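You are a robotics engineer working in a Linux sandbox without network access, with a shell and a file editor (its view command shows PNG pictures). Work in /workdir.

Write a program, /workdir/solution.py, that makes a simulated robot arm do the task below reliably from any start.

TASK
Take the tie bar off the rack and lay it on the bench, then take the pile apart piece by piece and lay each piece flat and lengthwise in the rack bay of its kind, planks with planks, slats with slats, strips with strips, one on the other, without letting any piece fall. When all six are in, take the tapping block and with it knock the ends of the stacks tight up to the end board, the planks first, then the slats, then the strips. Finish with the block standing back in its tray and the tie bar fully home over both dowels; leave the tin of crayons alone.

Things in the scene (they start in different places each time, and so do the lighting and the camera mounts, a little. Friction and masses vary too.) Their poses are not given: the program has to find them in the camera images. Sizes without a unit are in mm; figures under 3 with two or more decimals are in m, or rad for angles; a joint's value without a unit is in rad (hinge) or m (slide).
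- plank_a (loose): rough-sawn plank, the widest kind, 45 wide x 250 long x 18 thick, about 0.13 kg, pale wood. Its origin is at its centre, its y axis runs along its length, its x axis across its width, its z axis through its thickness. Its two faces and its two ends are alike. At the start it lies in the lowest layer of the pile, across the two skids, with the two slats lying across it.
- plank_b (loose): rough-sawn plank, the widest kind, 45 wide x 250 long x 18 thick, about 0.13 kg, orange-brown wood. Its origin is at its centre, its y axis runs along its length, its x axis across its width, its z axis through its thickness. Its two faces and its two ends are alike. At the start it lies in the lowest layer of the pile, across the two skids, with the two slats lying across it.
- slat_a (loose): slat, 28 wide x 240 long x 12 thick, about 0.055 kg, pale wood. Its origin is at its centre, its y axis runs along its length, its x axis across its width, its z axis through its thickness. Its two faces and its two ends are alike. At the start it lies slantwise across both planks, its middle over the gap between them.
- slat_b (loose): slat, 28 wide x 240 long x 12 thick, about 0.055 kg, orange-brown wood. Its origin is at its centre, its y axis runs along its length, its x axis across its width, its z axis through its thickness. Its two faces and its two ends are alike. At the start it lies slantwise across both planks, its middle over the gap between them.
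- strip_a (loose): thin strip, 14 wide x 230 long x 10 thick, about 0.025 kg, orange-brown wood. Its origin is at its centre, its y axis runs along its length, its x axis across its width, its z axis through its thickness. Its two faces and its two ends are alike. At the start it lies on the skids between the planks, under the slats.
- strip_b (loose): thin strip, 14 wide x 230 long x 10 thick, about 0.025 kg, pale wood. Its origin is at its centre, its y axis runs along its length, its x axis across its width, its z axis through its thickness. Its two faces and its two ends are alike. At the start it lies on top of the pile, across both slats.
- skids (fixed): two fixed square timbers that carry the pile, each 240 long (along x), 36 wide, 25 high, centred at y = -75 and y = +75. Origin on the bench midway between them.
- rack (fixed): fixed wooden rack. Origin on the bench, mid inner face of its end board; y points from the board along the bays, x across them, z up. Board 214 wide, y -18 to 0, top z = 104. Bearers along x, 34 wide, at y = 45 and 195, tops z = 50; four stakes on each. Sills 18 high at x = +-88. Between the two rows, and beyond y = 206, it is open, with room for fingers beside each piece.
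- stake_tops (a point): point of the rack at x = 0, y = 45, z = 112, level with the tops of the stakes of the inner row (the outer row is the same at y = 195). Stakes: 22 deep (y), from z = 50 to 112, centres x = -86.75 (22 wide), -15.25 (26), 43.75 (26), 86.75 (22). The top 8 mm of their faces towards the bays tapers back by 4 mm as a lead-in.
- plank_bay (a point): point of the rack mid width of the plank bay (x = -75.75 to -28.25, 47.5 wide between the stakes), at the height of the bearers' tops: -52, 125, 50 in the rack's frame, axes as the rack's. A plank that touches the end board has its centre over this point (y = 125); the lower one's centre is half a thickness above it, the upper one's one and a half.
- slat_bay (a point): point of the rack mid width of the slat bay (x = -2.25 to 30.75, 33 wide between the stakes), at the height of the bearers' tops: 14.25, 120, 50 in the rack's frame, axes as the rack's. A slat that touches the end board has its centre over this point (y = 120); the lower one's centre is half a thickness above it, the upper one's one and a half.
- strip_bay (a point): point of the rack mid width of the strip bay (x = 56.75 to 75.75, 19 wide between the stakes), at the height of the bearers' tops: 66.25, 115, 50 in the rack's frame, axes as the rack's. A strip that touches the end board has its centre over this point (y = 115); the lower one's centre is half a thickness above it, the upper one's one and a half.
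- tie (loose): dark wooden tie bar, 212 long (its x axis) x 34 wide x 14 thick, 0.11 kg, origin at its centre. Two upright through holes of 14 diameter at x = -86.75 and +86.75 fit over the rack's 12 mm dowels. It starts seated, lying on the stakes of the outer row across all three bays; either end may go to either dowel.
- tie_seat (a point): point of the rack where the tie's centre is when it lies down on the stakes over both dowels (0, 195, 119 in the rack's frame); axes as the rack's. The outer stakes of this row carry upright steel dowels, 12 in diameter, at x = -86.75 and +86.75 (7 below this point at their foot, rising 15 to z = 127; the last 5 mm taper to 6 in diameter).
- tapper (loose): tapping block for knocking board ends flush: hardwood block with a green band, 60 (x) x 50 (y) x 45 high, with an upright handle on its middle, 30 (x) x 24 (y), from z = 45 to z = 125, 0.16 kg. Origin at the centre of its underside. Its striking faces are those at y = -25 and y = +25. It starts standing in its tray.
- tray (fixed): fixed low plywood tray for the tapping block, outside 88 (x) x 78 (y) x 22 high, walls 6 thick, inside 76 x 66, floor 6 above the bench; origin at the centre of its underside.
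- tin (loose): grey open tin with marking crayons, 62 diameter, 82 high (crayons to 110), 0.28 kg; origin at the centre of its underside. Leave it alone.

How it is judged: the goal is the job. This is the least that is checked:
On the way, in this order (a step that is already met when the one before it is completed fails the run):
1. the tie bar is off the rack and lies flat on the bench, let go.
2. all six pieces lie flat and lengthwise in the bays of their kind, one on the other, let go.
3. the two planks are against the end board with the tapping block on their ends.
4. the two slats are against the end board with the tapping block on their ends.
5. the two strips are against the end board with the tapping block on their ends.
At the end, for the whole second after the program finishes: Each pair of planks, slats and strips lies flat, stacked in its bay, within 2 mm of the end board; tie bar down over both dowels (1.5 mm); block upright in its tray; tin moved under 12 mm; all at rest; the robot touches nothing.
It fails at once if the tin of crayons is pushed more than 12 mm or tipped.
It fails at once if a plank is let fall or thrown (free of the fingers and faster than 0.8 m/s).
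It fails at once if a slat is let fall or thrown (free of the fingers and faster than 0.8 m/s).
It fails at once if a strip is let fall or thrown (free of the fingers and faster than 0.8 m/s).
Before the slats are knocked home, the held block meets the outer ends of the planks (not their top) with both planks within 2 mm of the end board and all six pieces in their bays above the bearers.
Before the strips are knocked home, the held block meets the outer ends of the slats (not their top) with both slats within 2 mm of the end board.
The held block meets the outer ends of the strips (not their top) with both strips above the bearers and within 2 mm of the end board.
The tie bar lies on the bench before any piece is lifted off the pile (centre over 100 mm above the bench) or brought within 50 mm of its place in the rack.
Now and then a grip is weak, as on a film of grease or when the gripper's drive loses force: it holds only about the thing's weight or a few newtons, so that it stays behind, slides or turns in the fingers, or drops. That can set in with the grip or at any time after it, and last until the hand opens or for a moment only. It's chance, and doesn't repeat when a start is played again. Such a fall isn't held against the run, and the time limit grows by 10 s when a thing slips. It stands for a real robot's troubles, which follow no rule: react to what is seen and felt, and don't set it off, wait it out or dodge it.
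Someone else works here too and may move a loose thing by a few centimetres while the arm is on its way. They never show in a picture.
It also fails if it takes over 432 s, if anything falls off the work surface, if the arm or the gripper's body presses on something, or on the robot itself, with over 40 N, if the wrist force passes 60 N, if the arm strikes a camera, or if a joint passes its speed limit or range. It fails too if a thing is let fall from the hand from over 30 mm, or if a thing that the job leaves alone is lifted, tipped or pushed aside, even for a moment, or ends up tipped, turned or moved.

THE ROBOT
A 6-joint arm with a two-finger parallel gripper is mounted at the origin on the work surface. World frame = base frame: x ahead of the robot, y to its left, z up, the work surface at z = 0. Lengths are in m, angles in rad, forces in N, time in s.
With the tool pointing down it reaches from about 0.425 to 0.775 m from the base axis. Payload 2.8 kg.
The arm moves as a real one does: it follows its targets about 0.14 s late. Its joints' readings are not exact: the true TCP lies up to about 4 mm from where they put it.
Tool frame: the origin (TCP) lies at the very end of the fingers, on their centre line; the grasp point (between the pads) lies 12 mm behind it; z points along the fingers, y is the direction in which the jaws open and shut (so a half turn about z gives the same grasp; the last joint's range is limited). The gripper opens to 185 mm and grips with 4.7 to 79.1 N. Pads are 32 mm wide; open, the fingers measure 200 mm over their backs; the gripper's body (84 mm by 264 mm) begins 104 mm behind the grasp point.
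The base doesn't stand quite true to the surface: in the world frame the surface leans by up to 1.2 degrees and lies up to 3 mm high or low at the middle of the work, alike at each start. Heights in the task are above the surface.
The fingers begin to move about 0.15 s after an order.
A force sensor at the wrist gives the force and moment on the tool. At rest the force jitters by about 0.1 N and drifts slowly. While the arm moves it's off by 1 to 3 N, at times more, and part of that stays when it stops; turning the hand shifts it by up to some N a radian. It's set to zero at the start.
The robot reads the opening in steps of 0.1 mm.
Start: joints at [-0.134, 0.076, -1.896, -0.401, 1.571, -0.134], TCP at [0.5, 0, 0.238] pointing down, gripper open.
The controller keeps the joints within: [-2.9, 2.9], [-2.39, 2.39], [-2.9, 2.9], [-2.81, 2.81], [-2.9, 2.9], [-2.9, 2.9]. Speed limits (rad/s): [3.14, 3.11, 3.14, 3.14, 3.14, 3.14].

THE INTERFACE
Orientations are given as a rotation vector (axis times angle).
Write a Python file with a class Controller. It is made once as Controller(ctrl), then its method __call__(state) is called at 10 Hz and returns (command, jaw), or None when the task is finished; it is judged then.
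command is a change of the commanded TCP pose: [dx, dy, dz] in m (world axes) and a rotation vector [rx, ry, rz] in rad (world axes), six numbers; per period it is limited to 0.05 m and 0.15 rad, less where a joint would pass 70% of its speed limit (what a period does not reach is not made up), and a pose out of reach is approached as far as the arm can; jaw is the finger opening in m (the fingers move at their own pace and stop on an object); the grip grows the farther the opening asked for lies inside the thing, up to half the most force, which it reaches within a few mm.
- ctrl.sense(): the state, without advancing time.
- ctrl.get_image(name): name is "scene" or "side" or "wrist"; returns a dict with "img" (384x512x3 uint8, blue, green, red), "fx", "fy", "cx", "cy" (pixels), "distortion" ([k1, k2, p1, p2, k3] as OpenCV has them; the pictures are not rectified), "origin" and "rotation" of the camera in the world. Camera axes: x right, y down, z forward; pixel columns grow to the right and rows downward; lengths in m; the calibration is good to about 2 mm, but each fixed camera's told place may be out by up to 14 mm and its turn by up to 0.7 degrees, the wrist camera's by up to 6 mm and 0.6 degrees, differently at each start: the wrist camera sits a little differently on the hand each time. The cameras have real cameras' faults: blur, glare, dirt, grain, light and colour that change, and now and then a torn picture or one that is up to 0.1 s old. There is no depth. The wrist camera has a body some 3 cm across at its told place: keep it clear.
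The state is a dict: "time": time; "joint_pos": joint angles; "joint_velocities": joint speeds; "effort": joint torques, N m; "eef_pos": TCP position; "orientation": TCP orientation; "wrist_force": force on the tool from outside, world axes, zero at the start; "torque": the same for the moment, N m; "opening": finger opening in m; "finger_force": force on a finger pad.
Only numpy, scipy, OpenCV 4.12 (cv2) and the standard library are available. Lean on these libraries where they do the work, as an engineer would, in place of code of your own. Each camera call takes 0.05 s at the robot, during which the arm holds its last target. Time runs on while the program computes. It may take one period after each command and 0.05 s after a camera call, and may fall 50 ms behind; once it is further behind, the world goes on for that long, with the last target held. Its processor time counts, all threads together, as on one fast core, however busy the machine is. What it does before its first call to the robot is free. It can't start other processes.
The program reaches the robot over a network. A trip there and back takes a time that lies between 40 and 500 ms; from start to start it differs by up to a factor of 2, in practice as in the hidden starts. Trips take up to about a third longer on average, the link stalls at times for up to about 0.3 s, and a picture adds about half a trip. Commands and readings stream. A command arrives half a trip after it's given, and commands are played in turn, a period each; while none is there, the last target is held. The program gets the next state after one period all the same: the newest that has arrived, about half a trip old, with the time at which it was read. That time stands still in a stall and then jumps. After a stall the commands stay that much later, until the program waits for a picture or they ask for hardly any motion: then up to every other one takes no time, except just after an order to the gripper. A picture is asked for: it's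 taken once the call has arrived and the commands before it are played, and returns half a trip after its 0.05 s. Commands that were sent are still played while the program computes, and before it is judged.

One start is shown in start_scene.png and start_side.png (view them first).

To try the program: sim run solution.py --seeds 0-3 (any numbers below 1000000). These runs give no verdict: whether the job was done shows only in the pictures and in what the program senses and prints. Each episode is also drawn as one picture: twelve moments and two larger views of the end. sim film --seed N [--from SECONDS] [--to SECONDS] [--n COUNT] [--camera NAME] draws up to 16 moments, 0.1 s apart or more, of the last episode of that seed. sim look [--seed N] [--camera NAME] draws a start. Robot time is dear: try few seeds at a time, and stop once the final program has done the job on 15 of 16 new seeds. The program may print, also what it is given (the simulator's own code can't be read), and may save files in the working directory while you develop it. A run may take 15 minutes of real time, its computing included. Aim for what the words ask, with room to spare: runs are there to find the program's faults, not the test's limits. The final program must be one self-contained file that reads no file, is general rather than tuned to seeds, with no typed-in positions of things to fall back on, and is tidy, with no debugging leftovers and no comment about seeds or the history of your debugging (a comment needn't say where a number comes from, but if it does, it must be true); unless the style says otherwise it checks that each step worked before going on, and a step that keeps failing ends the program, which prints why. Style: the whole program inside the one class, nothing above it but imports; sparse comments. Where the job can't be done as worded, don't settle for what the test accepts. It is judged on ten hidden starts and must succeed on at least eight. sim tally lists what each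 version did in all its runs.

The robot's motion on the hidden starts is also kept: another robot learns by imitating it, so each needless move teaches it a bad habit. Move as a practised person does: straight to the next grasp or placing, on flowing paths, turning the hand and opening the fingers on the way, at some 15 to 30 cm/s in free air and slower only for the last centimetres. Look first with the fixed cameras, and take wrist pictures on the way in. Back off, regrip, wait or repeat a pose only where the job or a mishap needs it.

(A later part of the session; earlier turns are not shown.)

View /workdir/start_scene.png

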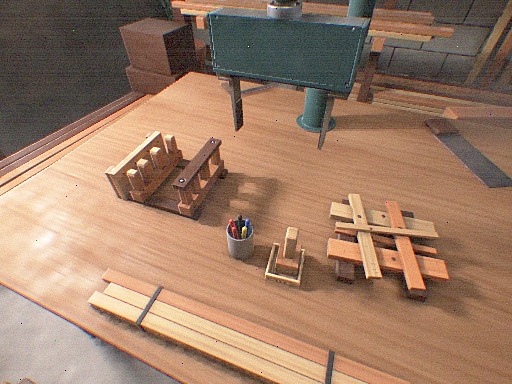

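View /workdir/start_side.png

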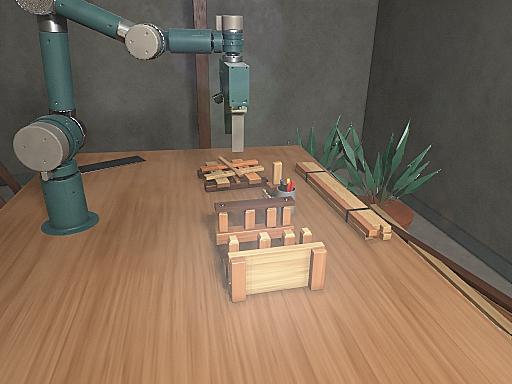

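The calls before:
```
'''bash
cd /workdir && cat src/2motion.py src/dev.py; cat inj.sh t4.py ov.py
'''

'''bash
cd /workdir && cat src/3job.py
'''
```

```text
    # ---- moving ----

    def tool(self):
        return self.pose["base"] @ self.target

    def command(self, tool):
        target = np.linalg.inv(self.pose["base"]) @ tool
        change = np.r_[target[:3, 3] - self.target[:3, 3],
                       Rotation.from_matrix(target[:3, :3] @ self.target[:3, :3].T).as_rotvec()]
        self.target = target
        return change

    def pause(self, ticks):
        for _ in range(ticks):
            yield np.zeros(6)
            self.feel()

    def force(self):
        return self.pose["base"][:3, :3] @ (self.state["wrist_force"] - self.zero)

    def actual(self):
        return self.pose["base"] @ self.reading(self.state)

    def feel(self, limit=30.):
        if self.held and self.state["finger_force"] < 2:
            self.jaw = self.width - self.FIRM
        if self.held and self.state["opening"] < self.width - .002:
            name, self.held = self.held, None
            self.pose[name] = self.actual() @ self.pose[name]
            self.pose[name][:3, 3] += self.trail[0] - self.trail[-1]
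            raise self.Mishap(f"the {name} slipped out of the fingers")
        if np.linalg.norm(self.force()) > limit:
            raise self.Mishap(f"the hand met {np.linalg.norm(self.force()):.0f} N where the way should be free")

    @staticmethod
    def raised(pose, by=0., to=None):
        pose = pose.copy()
        pose[2, 3] = pose[2, 3] + by if to is None else to
        return pose

    def move(self, *legs, limit=30., jaw=None):
        """Follow (pose, speed) legs in one flowing motion; a new jaw opening is set once the fingers are clear."""
        lever, acceleration, radius = .22, .7, .06
        knots = []
        for pose in (self.tool(), *(pose for pose, _ in legs)):
            yaw = self.wrap(self.yaw(pose) + .9) - .9
            tilt = Rotation.from_matrix((self.frame(yaw=-yaw) @ pose @ self.DOWN)[:3, :3]).as_rotvec()
            knots.append(np.r_[pose[:3, 3], lever * yaw, lever * tilt])

        def span(d):
            return np.maximum(np.linalg.norm(d[..., :3], axis=-1), np.linalg.norm(d[..., 3:], axis=-1)) + 1e-9

        steps = np.diff(knots, axis=0)
        lengths = span(steps)
        share = np.full(len(legs), .5)
        share[[0, -1]] = .75
        cuts = np.r_[0, np.minimum(radius, np.minimum((share * lengths)[:-1], (share * lengths)[1:])), 0]
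        u = np.linspace(0, 1, 30, endpoint=False)[:, None]
        path, speed = [], []
        for i, (_, top) in enumerate(legs):
            way = steps[i] / lengths[i]
            a, b = knots[i] + cuts[i] * way, knots[i + 1] - cuts[i + 1] * way
            path.append(a + u * (b - a))
            speed.append(np.full(30, top))
            if i + 1 < len(legs):
                c = knots[i + 1] + cuts[i + 1] * steps[i + 1] / lengths[i + 1]
                path.append((1 - u) ** 2 * b + 2 * u * (1 - u) * knots[i + 1] + u ** 2 * c)
                speed.append(np.where(u[:, 0] < .5, top, legs[i + 1][1]))
        path, speed = np.vstack([*path, knots[-1]]), np.r_[np.concatenate(speed), 0]
        arc = np.r_[0, np.cumsum(span(np.diff(path, axis=0)))]
        s, ds = np.linspace(0, arc[-1], 400, retstep=True)
        path = np.column_stack([np.interp(s, arc, column) for column in path.T])
        heading = gaussian_filter1d(np.gradient(path[:, :3], ds, axis=0), 4, axis=0, mode="nearest")
        bend = np.linalg.norm(np.gradient(heading, ds, axis=0), axis=1) + 1e-6
        speed = np.minimum.reduce([np.interp(s, arc, speed), np.sqrt(1.5 * acceleration / bend),
                                   .02 + 4.5 * (arc[-1] - s)])
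        speed[0] = speed[-1] = 0
        gain = 2 * acceleration * s
        square = np.minimum(np.minimum.accumulate(speed ** 2 - gain) + gain,
                            np.minimum.accumulate((speed ** 2 + gain)[::-1])[::-1] - gain)
        speed = np.sqrt(np.maximum(square, 1e-8))
        times = np.r_[0, np.cumsum(2 * ds / (speed[1:] + speed[:-1]))]
        for t in np.linspace(0, times[-1], int(times[-1] * 10) + 2)[1:]:
            q = np.array([np.interp(t, times, column) for column in path.T])
            if jaw is not None and (q[2] > min(path[0, 2] + .045, .14) or t > .6 * times[-1]):
                self.jaw = jaw
            yield self.command(self.frame(q[:3], q[3] / lever) @ self.frame(rotvec=q[4:] / lever) @ self.DOWN)
            if limit:
                self.feel(limit)

    def press(self, direction, travel, force, lead):
        """Creep until a force is felt, at most `lead` ahead of the readings; returns the way gone, None if nothing is felt."""
        start, gone, waited = self.tool(), 0., 0
        while waited < 20:
            reached = (self.actual()[:3, 3] - start[:3, 3]) @ direction
            if -self.force() @ direction > force and (reached > -.003 or waited > 7):
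                yield self.command(self.frame(direction * min(gone, reached + lead / 4)) @ start)
                return reached
            if reached > travel - .0005:
                break
            step = np.clip(min(reached + lead, travel) - gone, 0, lead / 3)
            gone, waited = gone + step, waited + 1 if step < 5e-5 else 0
            yield self.command(self.frame(direction * gone) @ start)
            self.feel(45)
        return None

    def travel(self, goal, height, jaw=None):
        """Up, over and down to the goal."""
        here = self.tool()
        if np.linalg.norm(goal[:2, 3] - here[:2, 3]) < .03:
            height = max(here[2, 3], goal[2, 3])
        over = [self.raised(p, to=height) for p in (here, goal) if p[2, 3] < height - .005]
        yield from self.move(*((p, self.FAST) for p in (*over, goal)), jaw=jaw)

    def look(self, camera="wrist", settle=2, free=True):
        """Take a picture; a torn one, in which the hand is not where it belongs, is taken again."""
        yield from self.pause(settle)
        for _ in range(3):
            picture = self.ctrl.get_image(camera)
            self.state = self.ctrl.sense()
            first = self.mount is None
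            if first:
                told = self.frame(picture["origin"], rotvec=picture["rotation"])
                self.mount = np.linalg.inv(self.reading(self.state)) @ told
            view = self.make_view(camera, picture, self.state)
            if camera != "wrist" or first or self.choose([view], self.HAND, [[]], floor=.3):
                break
        if free:
            self.zero = self.state["wrist_force"]
        if camera == "wrist" and np.linalg.norm(view.tool[:3, 3] - self.target[:3, 3]) > .008:
            self.target = view.tool
        self.feel()
        return view



import pickle, time, os, traceback
_Base = Controller
class Controller(_Base):
    def __init__(s, ctrl):
        s.buf=[]; s.file=None; outer=s
        class Wrap:
            def sense(w): return ctrl.sense()
            def get_image(w,n):
                p=ctrl.get_image(n); outer.lastpic=p
                if n=='scene' and not outer.file:
                    outer.file='d/run_%s.pkl'%('_'.join('%d'%round(x*1e4) for x in p['origin'][:2])); open(outer.file,'wb').close(); print('log',outer.file)
                return p
        super().__init__(Wrap())
    def rec(s,k,v):
        s.buf.append((k,v))
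        if s.file:
            with open(s.file,'ab') as f:
                for x in s.buf: pickle.dump(x,f)
            s.buf=[]
    def say(s,*a): print('%6.1f'%s.state['time'],*a)
    def make_view(s,camera,picture,state):
        s.rec('pic',dict(camera=camera,picture=picture,state=state,snap=s.snapshot(),size=dict(s.size),held=s.held,last=s.last_look,mount=s.mount,stacks={k:list(v) for k,v in s.stacks.items()}))
        s.looked=True
        return super().make_view(camera,picture,state)
    def __call__(s,st):
        s.looked=False
        try: r=super().__call__(st)
        except Exception: traceback.print_exc(); r=None
        if s.looked: s.rec('post',dict(snap=s.snapshot(),size=dict(s.size),t=s.state['time'],held=s.held))
        s.rec('log',(st,s.target.copy(),s.jaw,s.held,s.pose['base']))
        if r is None: s.say('end',getattr(s,'line',''))
        return r
    def relocate(s,view,name):
        T=s.pose[name]; r=super().relocate(view,name); d=np.linalg.inv(T)@s.pose[name]
        if r<.5 or np.linalg.norm(d[:3,3])>.004 or abs(s.yaw(d))>.03: s.say('see',name,'%.2f'%r,'moved',(d[:3,3]*1e3).round(1),round(np.degrees(s.yaw(d)),1))
        return r
    def check_hold(s,view):
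        T=s.pose[s.held]; r=super().check_hold(view); d=np.linalg.inv(T)@s.pose[s.held]; a=np.degrees(Rotation.from_matrix(d[:3,:3]).as_rotvec())
        if r or np.linalg.norm(d[:3,3])>.002 or abs(a).max()>1: s.say('hold',s.held,r,(d[:3,3]*1e3).round(1),a.round(1))
        return r
    def find_fallen(s,views,name,c,y):
        t=time.process_time(); r=super().find_fallen(views,name,c,y)
        if r:
            T=s.pose[name]; s.say('found',name,'EDGE'*s.on_edge(name),'%.2f'%r,(T[:3,3]*1e3).round(0),Rotation.from_matrix(T[:3,:3]).as_euler('ZYX',degrees=True).round(1),'from',(c*1e3).round(0),'cpu %.1f'%(time.process_time()-t))
        else: s.say('not found',name)
        return r
    def feel(s,*a):
        s.peak=max(getattr(s,'peak',0),np.linalg.norm(s.force())); return super().feel(*a)
    def press(s,d,*a):
        p=s.peak; h=s.held
        r=yield from super().press(d,*a)
        s.line=getattr(s,'line','')+' | %s %s F%.0f/%.0f ff%.0f'%(h[:3]+h[-1],r and round(r*1e3,1),p,np.linalg.norm(s.force()),s.state['finger_force']); s.peak=0
        return r

_Dev = Controller
DROPS = {}
class Controller(_Dev):
    """Test rig: opens the fingers for a moment when the held thing passes a given y."""
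    def __call__(s, st):
        r=super().__call__(st)
        if r is None: return r
        if not hasattr(s,'drops'): s.drops=dict(DROPS); s.left=0
        for k,(name,lo,hi) in list(s.drops.items()):
            if s.held==name and lo<s.target[1,3]<hi and s.target[2,3]>(.1 if name=='block' else .135) and (k!='tie2' or s.knocked):
                del s.drops[k]; s.left=4; s.say('INJECT',name,s.target[:3,3].round(3))
        if s.left:
            s.left-=1; return r[0], s.width+.006
        return r
sh build.sh; sed "s/^DROPS = {}/DROPS = $1/" dev.py > inj.py; sim run inj.py --seeds $2
from ov import *
import glob
C=full(); ims=[]
class F:
    def __init__(s,P,st): s.P=P; s.st=st
    def get_image(s,n): return s.P[n]
    def sense(s): return s.st
data=[]
if len(sys.argv)>1:
  for f in sys.argv[1:]:
    S=replay(f); data.append(({p['camera']:p['picture'] for p in S[:2]},S[0]['state']))
else:
  for k in range(8):
    d=pickle.load(open('d/start%d.pkl'%k,'rb')); data.append(({n:d[n][0] for n in ('scene','wrist')},d['st']))
class C(C):
    def choose(s,v,n,*a,**k):
        r=super().choose(v,n,*a,**k)
        if n==['rack']: print('rack%.2f'%r,end=' ')
        return r
for P,st in data:
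    c=C(F(P,st)); t=time.time(); list(c.survey()); t=time.time()-t
    v=c.make_view('wrist',P['wrist'],st); b=c.snapshot()
    sc=c.fit([v],c.bodies()); c.restore(b)
    print('%.1f'%t,{a:round(float(b),2) for a,b in sc.items()},show(c.pose['tray'])[[0,1,5]],show(c.pose['block'])[[0,1,5]],show(c.pose['tin'])[:2],show(c.free_place("tie",(.425,.46,.5,.55)))[[0,1,5]])
    ims.append(draw(c,v,c.bodies(),3,(0,15,320,235)))
ims+=[0*ims[0]]*(-len(ims)%2)
cv2.imwrite('pics/a.png',np.vstack([np.hstack(ims[i:i+2]) for i in range(0,len(ims),2)]))
import sys
from off import *
def full():
    g={}; exec(open('solution.py').read(),g); return g['Controller']
def replay(f):
    seq=[]
    with open(f,'rb') as h:
        while True:
            try: k,v=pickle.load(h)
            except EOFError: break
            if k=='pic': seq.append(v)
            if k=='post':
                for p in seq: p.setdefault('post',v)
    return seq
def fix(p):
    for q in (p,p.get('post')):
        if q and 'side' in q['snap'][0]:
            P,cv=q['snap']; del P['side']; k=np.r_[0:18,24:len(cv)]; q['snap']=(P,cv[np.ix_(k,k)])
    return p
def setup(C,p,post=True):
    c=C(None); c.mount=p['mount']; c.held=p['held']; c.last_look=p['last']; c.stacks=p['stacks']; p=fix(p); c.restore(p['snap']); c.state=p['state']
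    v=c.make_view(p['camera'],p['picture'],p['state'])
    if post and 'post' in p: c.restore(p['post']['snap'])
    for n,z in (p['post'] if post and 'post' in p else p).get('size',{}).items(): c.turn_model(n,z[2]>z[1])
    return c,v
if __name__=='__main__':
    C=full(); S=replay(sys.argv[1]); ims=[]
    if len(sys.argv)==2: print([(i,p['camera'][:2],round(p['state']['time'],1),p['held']) for i,p in enumerate(S)]); exit()
    for i in map(int,sys.argv[2:]):
        c,v=setup(C,S[i]); im=draw(c,v,c.bodies(),2,(0,0,512,290) if v.camera=='wrist' else (0,60,512,350)); cv2.putText(im,'%d %.1f'%(i,S[i]['state']['time']),(5,20),0,.7,(255,255,255),2); ims.append(im)
    if len(ims)%2: ims.append(0*ims[0])
    cv2.imwrite('pics/a.png',np.vstack([np.hstack(ims[i:i+2]) for i in range(0,len(ims),2)]))
```

```text
    # ---- looking at the work ----

    def survey(self):
        for _ in range(3):
            before = self.snapshot()
            wrist = yield from self.look("wrist", 0)
            scene = yield from self.look("scene", 0)
            views = [wrist, scene]
            scores = self.fit([wrist], self.HAND[:2], 8)
            self.fit([wrist], ["body"], 6)
            scores["rack"] = self.find_rack(scene)
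            if scores["rack"]:
                self.fit([wrist], ["rack", "tie"], 12)
                self.find_tin(views)
                scores |= self.find_pile(views)
                if "skids" in self.pose:
                    scores["tray"] = self.find_tray(views)
                    if min(scores.values()) > .35:
                        return
            self.restore(before)
        raise self.Stuck(f"cannot make out the {min(scores, key=scores.get)}")

    def stowed(self):
        return [name for stack in self.stacks.values() for name in stack]

    def near(self, name, reach=.22):
        centre = self.apply(self.pose[name], (0, .13 if name == "rack" else 0, 0))
        return np.linalg.norm(centre[:2] - self.tool()[:2, 3]) < reach

    def orient(self, view, *skip):
        """Fit whatever stands near the hand, which also gives the bench's height and lean there."""
        if self.near("rack", .3):
            self.choose([view], ["rack"], [[]], 4, .4)
        names = [n for n in self.others("rack", *skip, *self.stowed(), *self.fallen) if self.near(n)]
        for name in names:
            self.put(name, self.frame(self.pose[name][:3, 3], self.yaw(self.pose[name])), self.NUDGED)
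        return self.fit([view], names, 3) if names else {}

    def see_rack(self):
        for _ in range(3):
            view = yield from self.look()
            if self.choose([view], ["rack"], [[]], 5, .33):
                return view
        raise self.Stuck("cannot make out the rack")

    def check_hold(self, view):
        """See how the thing sits in the fingers; returns whether it has slid or turned since it was taken."""
        name, T = self.held, self.pose[self.held]
        if name == "block":
            changes = [self.frame((0, 0, z)) for z in (.012, .02, .028, .036, .043)]
            changes += [self.frame((0, 0, -.02), rotvec=(0, a, 0)) @ self.frame((0, 0, .02)) for a in (-.3, -.15, .15, .3)]
        else:
            changes = [self.frame(rotvec=(0, a, 0)) for a in (-.2, -.08, 0, .08, .2)]
        before = self.snapshot()
        known = self.other_edges([view], name)
        options = [[(name, c @ T, (.002, .0002, .003, .003, .05, .005))] for c in changes]
        shifted = self.choose([view], [name], options, known=known)
        change, after = np.linalg.inv(T) @ self.pose.get(name, T), self.snapshot()
        self.restore(before)
        steady = self.fit([view], [name], known=known)[name]
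        slide, turn = (.015, .1) if name == "block" else (.003, .04)
        if shifted > max(steady + .1, .35) and (np.linalg.norm(change[:3, 3]) > slide or abs(change[2, 0]) > turn):
            self.restore(after)
            return True
        if name == "block":
            self.restore(before)
        return False

    # ---- taking and setting down ----

    def grip_pose(self, name):
        """Tool pose and finger opening for taking a thing near its middle, clear of its neighbours."""
        T = self.pose[name]
        if abs(self.wrap(self.yaw(T) - self.yaw(self.pose["rack"]) + .87)) > np.pi / 2:
            T = T @ self.frame(yaw=np.pi)
        if name == "block":
            return T @ self.frame((0, 0, .06)) @ self.DOWN, .05
        roll = np.arctan2(T[2, 1], T[2, 2])
        T = T @ self.frame(rotvec=(np.clip(roll, -.2, .2) - roll, 0, 0))  # Any more, and the hand's body would be too low.
        _, width, thickness = self.size[name]
        deepest = .37 * thickness if self.on_edge(name) else thickness - .003
        best = None
        for shift, clearance in itertools.product((0, .012, -.012, -.025, .028, .045), (.009, .006, .004)):
            tips = self.apply(T, [(shift + x, side * (width / 2 + clearance + y), thickness / 2)
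                                  for x in (-.016, 0, .016) for y in (-.002, .003, .008) for side in (1, -1)])
            depth = min(deepest, (tips[:, 2] - self.height_under(tips, self.others(name), .002)).min() - .002)
            merit = min(depth, .006) + .2 * depth + .3 * clearance - .1 * abs(shift)
            if best is None or merit > best[0]:
                best = merit, shift, max(depth, .005), width + 2 * clearance
        return T @ self.frame((best[1], 0, thickness / 2 - best[2])) @ self.DOWN, best[3]

    def see_target(self, name):
        for _ in range(2):
            view = yield from self.look()
            if name in self.fallen:
                self.orient(view)
                views, pose = [view, self.fallen[name]], self.pose[name]
                known = self.other_edges(views, name)
                self.put(name, pose, self.ASKEW)
                seen = self.polish(views, name, known, .33)
            elif name == "tie" and self.tie_is_home():
                seen = self.choose([view], ["rack", "tie"], [[]], 4, .3)
            elif name == "block" and self.block_is_home():
                self.orient(view, "tray", "block")
                seen = self.refit([view], "tray", 6) and self.refit([view], "block", 6, .3)
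            else:
                scores = self.orient(view, name)
                seen = self.relocate(view, name)
                for other in self.PILE:
                    if other in scores and self.pose[other][2, 3] > self.pose[name][2, 3] - .006:
                        self.relocate(view, other)
            if seen:
                return
        raise self.Mishap(f"the {name} is not where it was")

    def take(self, name):
        grip, opening = self.grip_pose(name)
        hover = .1 if name == "block" else .06
        yield from self.travel(self.raised(grip, hover), max(self.CARRY_HEIGHT, grip[2, 3] + hover), opening)
        yield from self.see_target(name)
        grip, self.jaw = self.grip_pose(name)
        yield from self.move((grip @ self.frame((0, 0, .03 - hover)), .2), (grip @ self.frame((0, 0, -.012)), .15),
                             (grip, .06), limit=12)
        self.width = .024 if name == "block" else self.size[name][1]
        self.jaw = self.width - self.FIRM
        for _ in range(18):
            yield from self.pause(1)
            if self.state["finger_force"] > 15 and abs(self.state["opening"] - self.width) < .003:
                break
        else:
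            raise self.Mishap(f"no firm grip on the {name}")
        self.origin = self.pose[name]
        inside = np.linalg.inv(self.tool()) @ self.origin
        self.put(name, self.frame(inside[:3, 3] * (1, 0, 1)) @ self.DOWN, (.0015, .0002, .0007, .003, .008, .005))
        self.held = name
        self.fallen.pop(name, None)

    def holding(self, place):
        """Tool pose that brings the held thing to a place."""
        return place @ np.linalg.inv(self.pose[self.held])

    def set_down(self, place, lead_in=0.):
        """Lower the held thing in a light grip, slowly past a lead-in at that height, feel it land and let go."""
        name, goal = self.held, self.holding(place)
        self.jaw = max(self.width - self.LIGHT, self.state["opening"] - self.LIGHT / 2)
        legs = [(self.raised(goal, lead_in + .008), .15), (self.raised(goal, max(lead_in - .01, .01)), .045)] if lead_in else []
        yield from self.move(*legs, (self.raised(goal, .007), .08 if lead_in else .2), (self.raised(goal, .001), .04), limit=30)
        landed = yield from self.press(np.array([0, 0, -1.]), .007, 2.5, .0015)
        self.held = None
        self.jaw = self.width + (.026 if name == "block" else .003 if self.on_edge(name) else .012)
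        self.put(name, place, self.NUDGED)
        yield from self.pause(3)
        if landed is None or landed < -.004:
            raise self.Mishap(f"the {name} did not land as expected")

    def clear_height(self):
        """Carrying height that allows for the low end of a thing held aslant."""
        return self.CARRY_HEIGHT + .125 * abs((self.tool() @ self.pose[self.held])[2, 0]) + .03 * self.on_edge(self.held)

    def bring_to_rack(self, local):
        """Carry the held thing to above its place in the rack, coming in along the bays, and look at both."""
        rack, here = self.pose["rack"], self.tool()
        hover = self.raised(self.holding(rack @ local), to=.14)
        entry = self.frame(.17 * rack[:3, 1]) @ self.raised(hover, to=self.CARRY_HEIGHT)
        if self.held in self.PILE and (here[:3, 3] - entry[:3, 3]) @ rack[:3, 1] > .1:
            yield from self.move(*((p, self.FAST) for p in (self.raised(here, to=self.clear_height()), entry, hover)))
        else:
            yield from self.travel(hover, self.clear_height())
        view = yield from self.see_rack()
        self.check_hold(view)
        if abs(self.state["opening"] - self.width) > .0008 or abs(self.pose[self.held][2, 0]) > .12:
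            yield from self.lay_down()

    def lay_down(self):
        """Put a thing that is held askew or on edge down on the bench, leaning so that it settles flat."""
        name = self.held
        _, width, thickness = self.size[name]
        lean = max(.56, np.arctan2(width, thickness) + .09) if self.on_edge(name) else 0
        place = self.raised(self.free_place(name, (.51, .53, .55, .57)), to=(width * np.sin(lean) + thickness * np.cos(lean)) / 2)
        place = place @ self.frame(rotvec=(lean, 0, 0))
        height, upright = self.clear_height(), self.holding(self.frame(place[:3, 3], self.yaw(place)))
        yield from self.move(*((p, self.FAST) for p in (self.raised(self.tool(), to=height), self.raised(upright, to=height),
                                                        self.raised(self.holding(place), .03))))
        yield from self.look()
        yield from self.set_down(place)
        yield from self.move((self.tool() @ self.frame((0, 0, -.04)), .08))
        raise self.Mishap(f"the {name} was not flat in the fingers and has been laid on the bench")

    def persist(self, name, deliver, done):
        """Take a thing and deliver it; after a mishap, find out where it is and go on from there."""
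        for _ in range(6):
            self.origin = None
            try:
                if self.held != name:
                    yield from self.take(name)
                yield from self.lay_down() if self.on_edge(name) else deliver()
                return
            except self.Mishap as mishap:
                print(f"{self.state['time']:.1f} s: {mishap}")
                reason = mishap
            try:
                yield from self.back_off(name)
            except self.Mishap as mishap:
                print(f"{self.state['time']:.1f} s: {mishap}")
            if self.held != name:
                yield from self.search(name)
                if done():
                    self.fallen.pop(name, None)
                    return
        raise self.Stuck(f"still no success with the {name}: {reason}")

    def back_off(self, name):
        push = self.force()
        if np.linalg.norm(push) > 8:
            yield from self.move((self.frame(.006 * push / np.linalg.norm(push)) @ self.actual(), .15), limit=None)
            for _ in range(6):
                yield np.zeros(6)
        self.jaw = self.width - self.FIRM if self.held else max(self.jaw, self.width + .014)
        if self.held and name != "block":
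            yield from self.move((self.raised(self.tool(), to=self.CARRY_HEIGHT), .12))
        elif not self.held:
            yield from self.pause(2)

    def search(self, name):
        """Look for a thing from above the place where it was last known."""
        last = self.pose[name]
        yaw = self.wrap(self.yaw(self.tool()))
        for aside in (0, .07, -.07):
            spot = (self.frame(last[:3, 3], yaw) @ self.frame((-.03 + aside, 0, 0)))[:2, 3]
            spot *= np.clip(np.linalg.norm(spot), .45, .72) / np.linalg.norm(spot)
            yield from self.travel(self.frame((*spot, .2), yaw) @ self.DOWN, .2, .1)
            wrist = yield from self.look()
            scene = yield from self.look("scene", 0)
            self.pose.pop(name, None)
            self.orient(wrist)
            self.fit([scene], ["rack", "skids", "tray"], 2)
            views = [wrist, scene]
            if name == "block":
                likely = [p for p in (last, self.origin) if p is not None and p[2, 3] < .01]
            else:
                self.turn_model(name, False)
                likely = [p for p in (last, self.origin) if p is not None and self.headroom(name, p) < .008]
            yaws = self.yaw(last) + self.ANY_YAW[np.abs(self.ANY_YAW) < (2 if aside else .7)]
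            likely = [p for p in likely if np.linalg.norm(p[:3, 3] - last[:3, 3]) < .05]
            bay = [self.place @ self.frame((x, 0, 0)) for x in (-.016, -.008, 0, .008) if self.place is not None
                   and np.linalg.norm(self.place[:2, 3] - last[:2, 3]) < .06]
            if (self.choose(views, [name], [[(name, p, self.ASKEW)] for p in likely], 2, .6)
                    or (self.find_block(views, last[:2, 3]) if name == "block" else self.find_fallen(views, name, last[:2, 3], yaws))
                    or self.choose(views, [name], [[(name, p, self.ASKEW)] for p in likely + bay], 2, .45)):
                self.settle(name, scene)
                return
        raise self.Stuck(f"cannot find the {name}")

    def settle(self, name, scene):
        """A thing found level on a level support has that support's height; any other counts as fallen askew."""
        T = self.pose[name]
        if name == "block":
            rest = self.frame((*T[:2, 3], .006 if self.block_is_home() else 0), self.yaw(T))
        else:
            rest = self.lying(name, *T[:2, 3], self.yaw(T))
        self.fallen[name] = scene
        if abs(rest[2, 3] - T[2, 3]) < .0045 and rest[2, 2] > .9999 and T[2, 2] > .997:
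            self.put(name, self.frame(rest[:3, 3], self.yaw(T)), self.NUDGED)
            del self.fallen[name]
        elif name == "block":
            raise self.Stuck("the block does not stand upright")

    # ---- the steps of the job ----

    def free_place(self, name, radii):
        """A free spot on the bench between pile and rack, as near to the base as there is room for."""
        middle = np.arctan2(*(self.apply(self.pose["rack"], self.SEAT) + self.pose["skids"][:3, 3])[1::-1])
        knocking = self.apply(self.pose["rack"], (self.BAY["plank"], .3, 0))
        length, _, thickness = self.size[name]
        best = None
        for radius, bearing in itertools.product(radii, middle + np.linspace(-.3, .3, 25)):
            place = self.frame(yaw=bearing) @ self.frame((radius, 0, thickness / 2), -np.pi / 2)
            line = self.apply(place, np.outer(np.linspace(-.47, .47, 9) * length, (1, 0, 0)))
            room = self.room(line, self.others(name)).min()
            if name == "tie":
                room = min(room, np.linalg.norm(line - knocking, axis=1).min() - .02)
            merit = min(room, .04) - (1 if name == "tie" else .1) * radius - .02 * abs(bearing - middle)
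            if best is None or merit > best[0]:
                best = merit, place
        return best[1]

    def lay_tie_aside(self):
        place = self.free_place("tie", (.425, .46, .5, .55))
        here, goal = self.tool(), self.holding(place)
        height = max(here[2, 3] + .05, self.clear_height())
        yield from self.move((self.raised(here, .005), .015), (self.raised(here, .016), .05), (self.raised(here, to=height), .2),
                             (self.raised(goal, to=height - .02), self.FAST), (self.raised(goal, .035), self.FAST), limit=35)
        view = yield from self.look()
        self.orient(view)
        self.check_hold(view)
        yield from self.set_down(place)

    def tie_is_aside(self):
        return self.lies_at("tie", self.free_place("tie", (.425, .46, .5, .55)), (.04, .02, .003))

    def bay(self, kind, level, gap):
        length, _, thickness = self.SIZE[kind]
        return self.frame((self.BAY[kind], length / 2 + gap, .05 + (level + .5) * thickness), -np.pi / 2)

    def lies_at(self, name, place, tolerance):
        d = np.linalg.inv(place) @ self.pose[name]
        return not self.on_edge(name) and (np.abs(d[:3, 3]) < tolerance).all() and np.abs(d[1:3, 0]).max() < .04

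    def stow(self, name):
        kind = self.kind(name)
        local = self.bay(kind, len(self.stacks[kind]), self.END_GAP)
        self.place = self.pose["rack"] @ local

        def deliver():
            yield from self.bring_to_rack(local)
            yield from self.set_down(self.pose["rack"] @ local, .112 + self.SIZE[kind][2] / 2 - local[2, 3])

        yield from self.persist(name, deliver, lambda: self.lies_at(name, self.pose["rack"] @ local, (.01, .004, .004)))
        self.put(name, local, self.IN_BAY, "rack")
        self.stacks[kind].append(name)
        self.place = None

    def glide(self, goal, first):
        """Carry the block low over the bench, round the tin, after a first leg."""
        start, end = first[0][:2, 3], goal[:2, 3]
        grid = np.array(list(itertools.product(np.arange(.44, .76, .015), np.arange(-.45, .46, .015))))
        grid = grid[(self.apply(np.linalg.inv(self.pose["rack"]), np.c_[grid, np.zeros(len(grid))])[:, 1] > .3)]
        u = np.linspace(0, 1, 12)[:, None, None]
        ways = np.concatenate([start + u * (grid - start), end + u * (grid - end)])
        room = np.linalg.norm(ways - self.pose["tin"][:2, 3], axis=2).min(0)
        length = np.linalg.norm(grid - start, axis=1) + np.linalg.norm(grid - end, axis=1)
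        cost = length + .05 * np.linalg.norm(grid - (start + end) / 2, axis=1) + 10 * np.maximum(.1 - room, 0)
        turn = goal.copy()
        turn[:2, 3] = grid[cost.argmin()]
        yield from self.move(first, (turn, .22), (goal, .22))

    def striking(self, kind, gap):
        """Tool pose that holds the block's face a gap away from the ends of a stack that is home."""
        aside = 0 if kind == "slat" else .007
        return self.holding(self.pose["rack"] @ self.frame((self.BAY[kind] + aside, self.SIZE[kind][0] + .025 + gap, .044)))

    def regrip_block(self):
        """Stand the block on the bench before the rack, to be taken afresh."""
        place = self.pose["rack"] @ self.frame((self.BAY["slat"] - .02, .32, 0))
        above = self.raised(self.holding(place), to=self.tool()[2, 3])
        yield from self.move((self.frame(.02 * self.pose["rack"][:3, 1]) @ self.tool(), .1), (above, .15))
        yield from self.set_down(place)
        yield from self.take("block")

    def knock_home(self):
        todo = [kind for kind in self.BAY if kind not in self.knocked]
        if todo:
            ready, here = self.striking(todo[0], .035), self.tool()
            low = here[2, 3] < ready[2, 3] - .01
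            yield from self.glide(ready, (self.raised(here, to=ready[2, 3]) if low else self.frame(.015 * self.pose["rack"][:3, 1]) @ here, .12))
            view = yield from self.see_rack()
            if self.check_hold(view):
                yield from self.regrip_block()
                raise self.Mishap("the block slid in the fingers")
            scores = self.fit([view], [stack[-1] for stack in self.stacks.values()])
            if min(scores.values()) < .25:
                raise self.Stuck(f"the {min(scores, key=scores.get)} is not in its bay")
        back = []
        for kind in todo:
            yield from self.move(*back, (self.striking(kind, .024), .15), (self.striking(kind, .013), .1),
                                 (self.striking(kind, 0), .035), limit=25)
            stop = yield from self.press(-self.pose["rack"][:3, 1], .006, 6, .003)
            view = yield from self.look(settle=0, free=False)
            if self.check_hold(view) or stop is None or abs(stop) > .0035:
                yield from self.regrip_block()
                raise self.Mishap(f"the {kind}s did not come up firmly against the end board")
            for level, name in enumerate(self.stacks[kind]):
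                self.put(name, self.bay(kind, level, 0), self.IN_BAY, "rack")
            self.knocked.append(kind)
            back = [(self.striking(kind, .018), .12)]
        leave = (self.striking("strip", .025), .12) if todo else (self.raised(self.tool(), to=.104), .12)
        yield from self.glide(self.raised(self.holding(self.tray_place()), .036), leave)
        view = yield from self.look()
        self.orient(view, "tray")
        self.refit([view], "tray", 5)
        self.check_hold(view)
        yield from self.set_down(self.tray_place())

    def tray_place(self):
        tray = self.pose["tray"]
        turned = abs(self.wrap(self.yaw(tray) - self.yaw(self.pose["rack"]) + .87)) > np.pi / 2
        return tray @ self.frame((0, 0, .006), np.pi * turned)

    def block_is_home(self):
        d = np.linalg.inv(self.pose["tray"]) @ self.pose["block"]
        return np.abs(d[:2, 3]).max() < .014 and abs(d[2, 3] - .006) < .005 and d[2, 2] > .997

    def seat_tie(self):
        seat = self.frame(self.SEAT)
        yield from self.bring_to_rack(seat)
        yield from self.set_down(self.pose["rack"] @ seat, .015)
        yield from self.move((self.raised(self.tool(), .06), .2))
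        view = yield from self.see_rack()
        seen = self.choose([view], ["tie"], [[("tie", seat, (.002, .002, .003, .01, .03, .02), "rack")]], floor=.35)
        if not (seen and self.tie_is_home()):
            raise self.Mishap("the tie bar is not down over the dowels")

    def tie_is_home(self):
        return self.lies_at("tie", self.pose["rack"] @ self.frame(self.SEAT), .003)

    def work(self):
        yield from self.survey()
        yield from self.persist("tie", self.lay_tie_aside, self.tie_is_aside)
        for name in self.PILE:
            if name == "plank 1":
                # The lower strip comes into sight only now.
                self.put("strip 2", self.pose["skids"] @ self.frame((0, 0, self.PILE["strip 2"]), np.pi / 2), self.RESTING)
            yield from self.stow(name)
        yield from self.persist("block", self.knock_home, lambda: len(self.knocked) == 3 and self.block_is_home())
        yield from self.persist("tie", self.seat_tie, self.tie_is_home)
```

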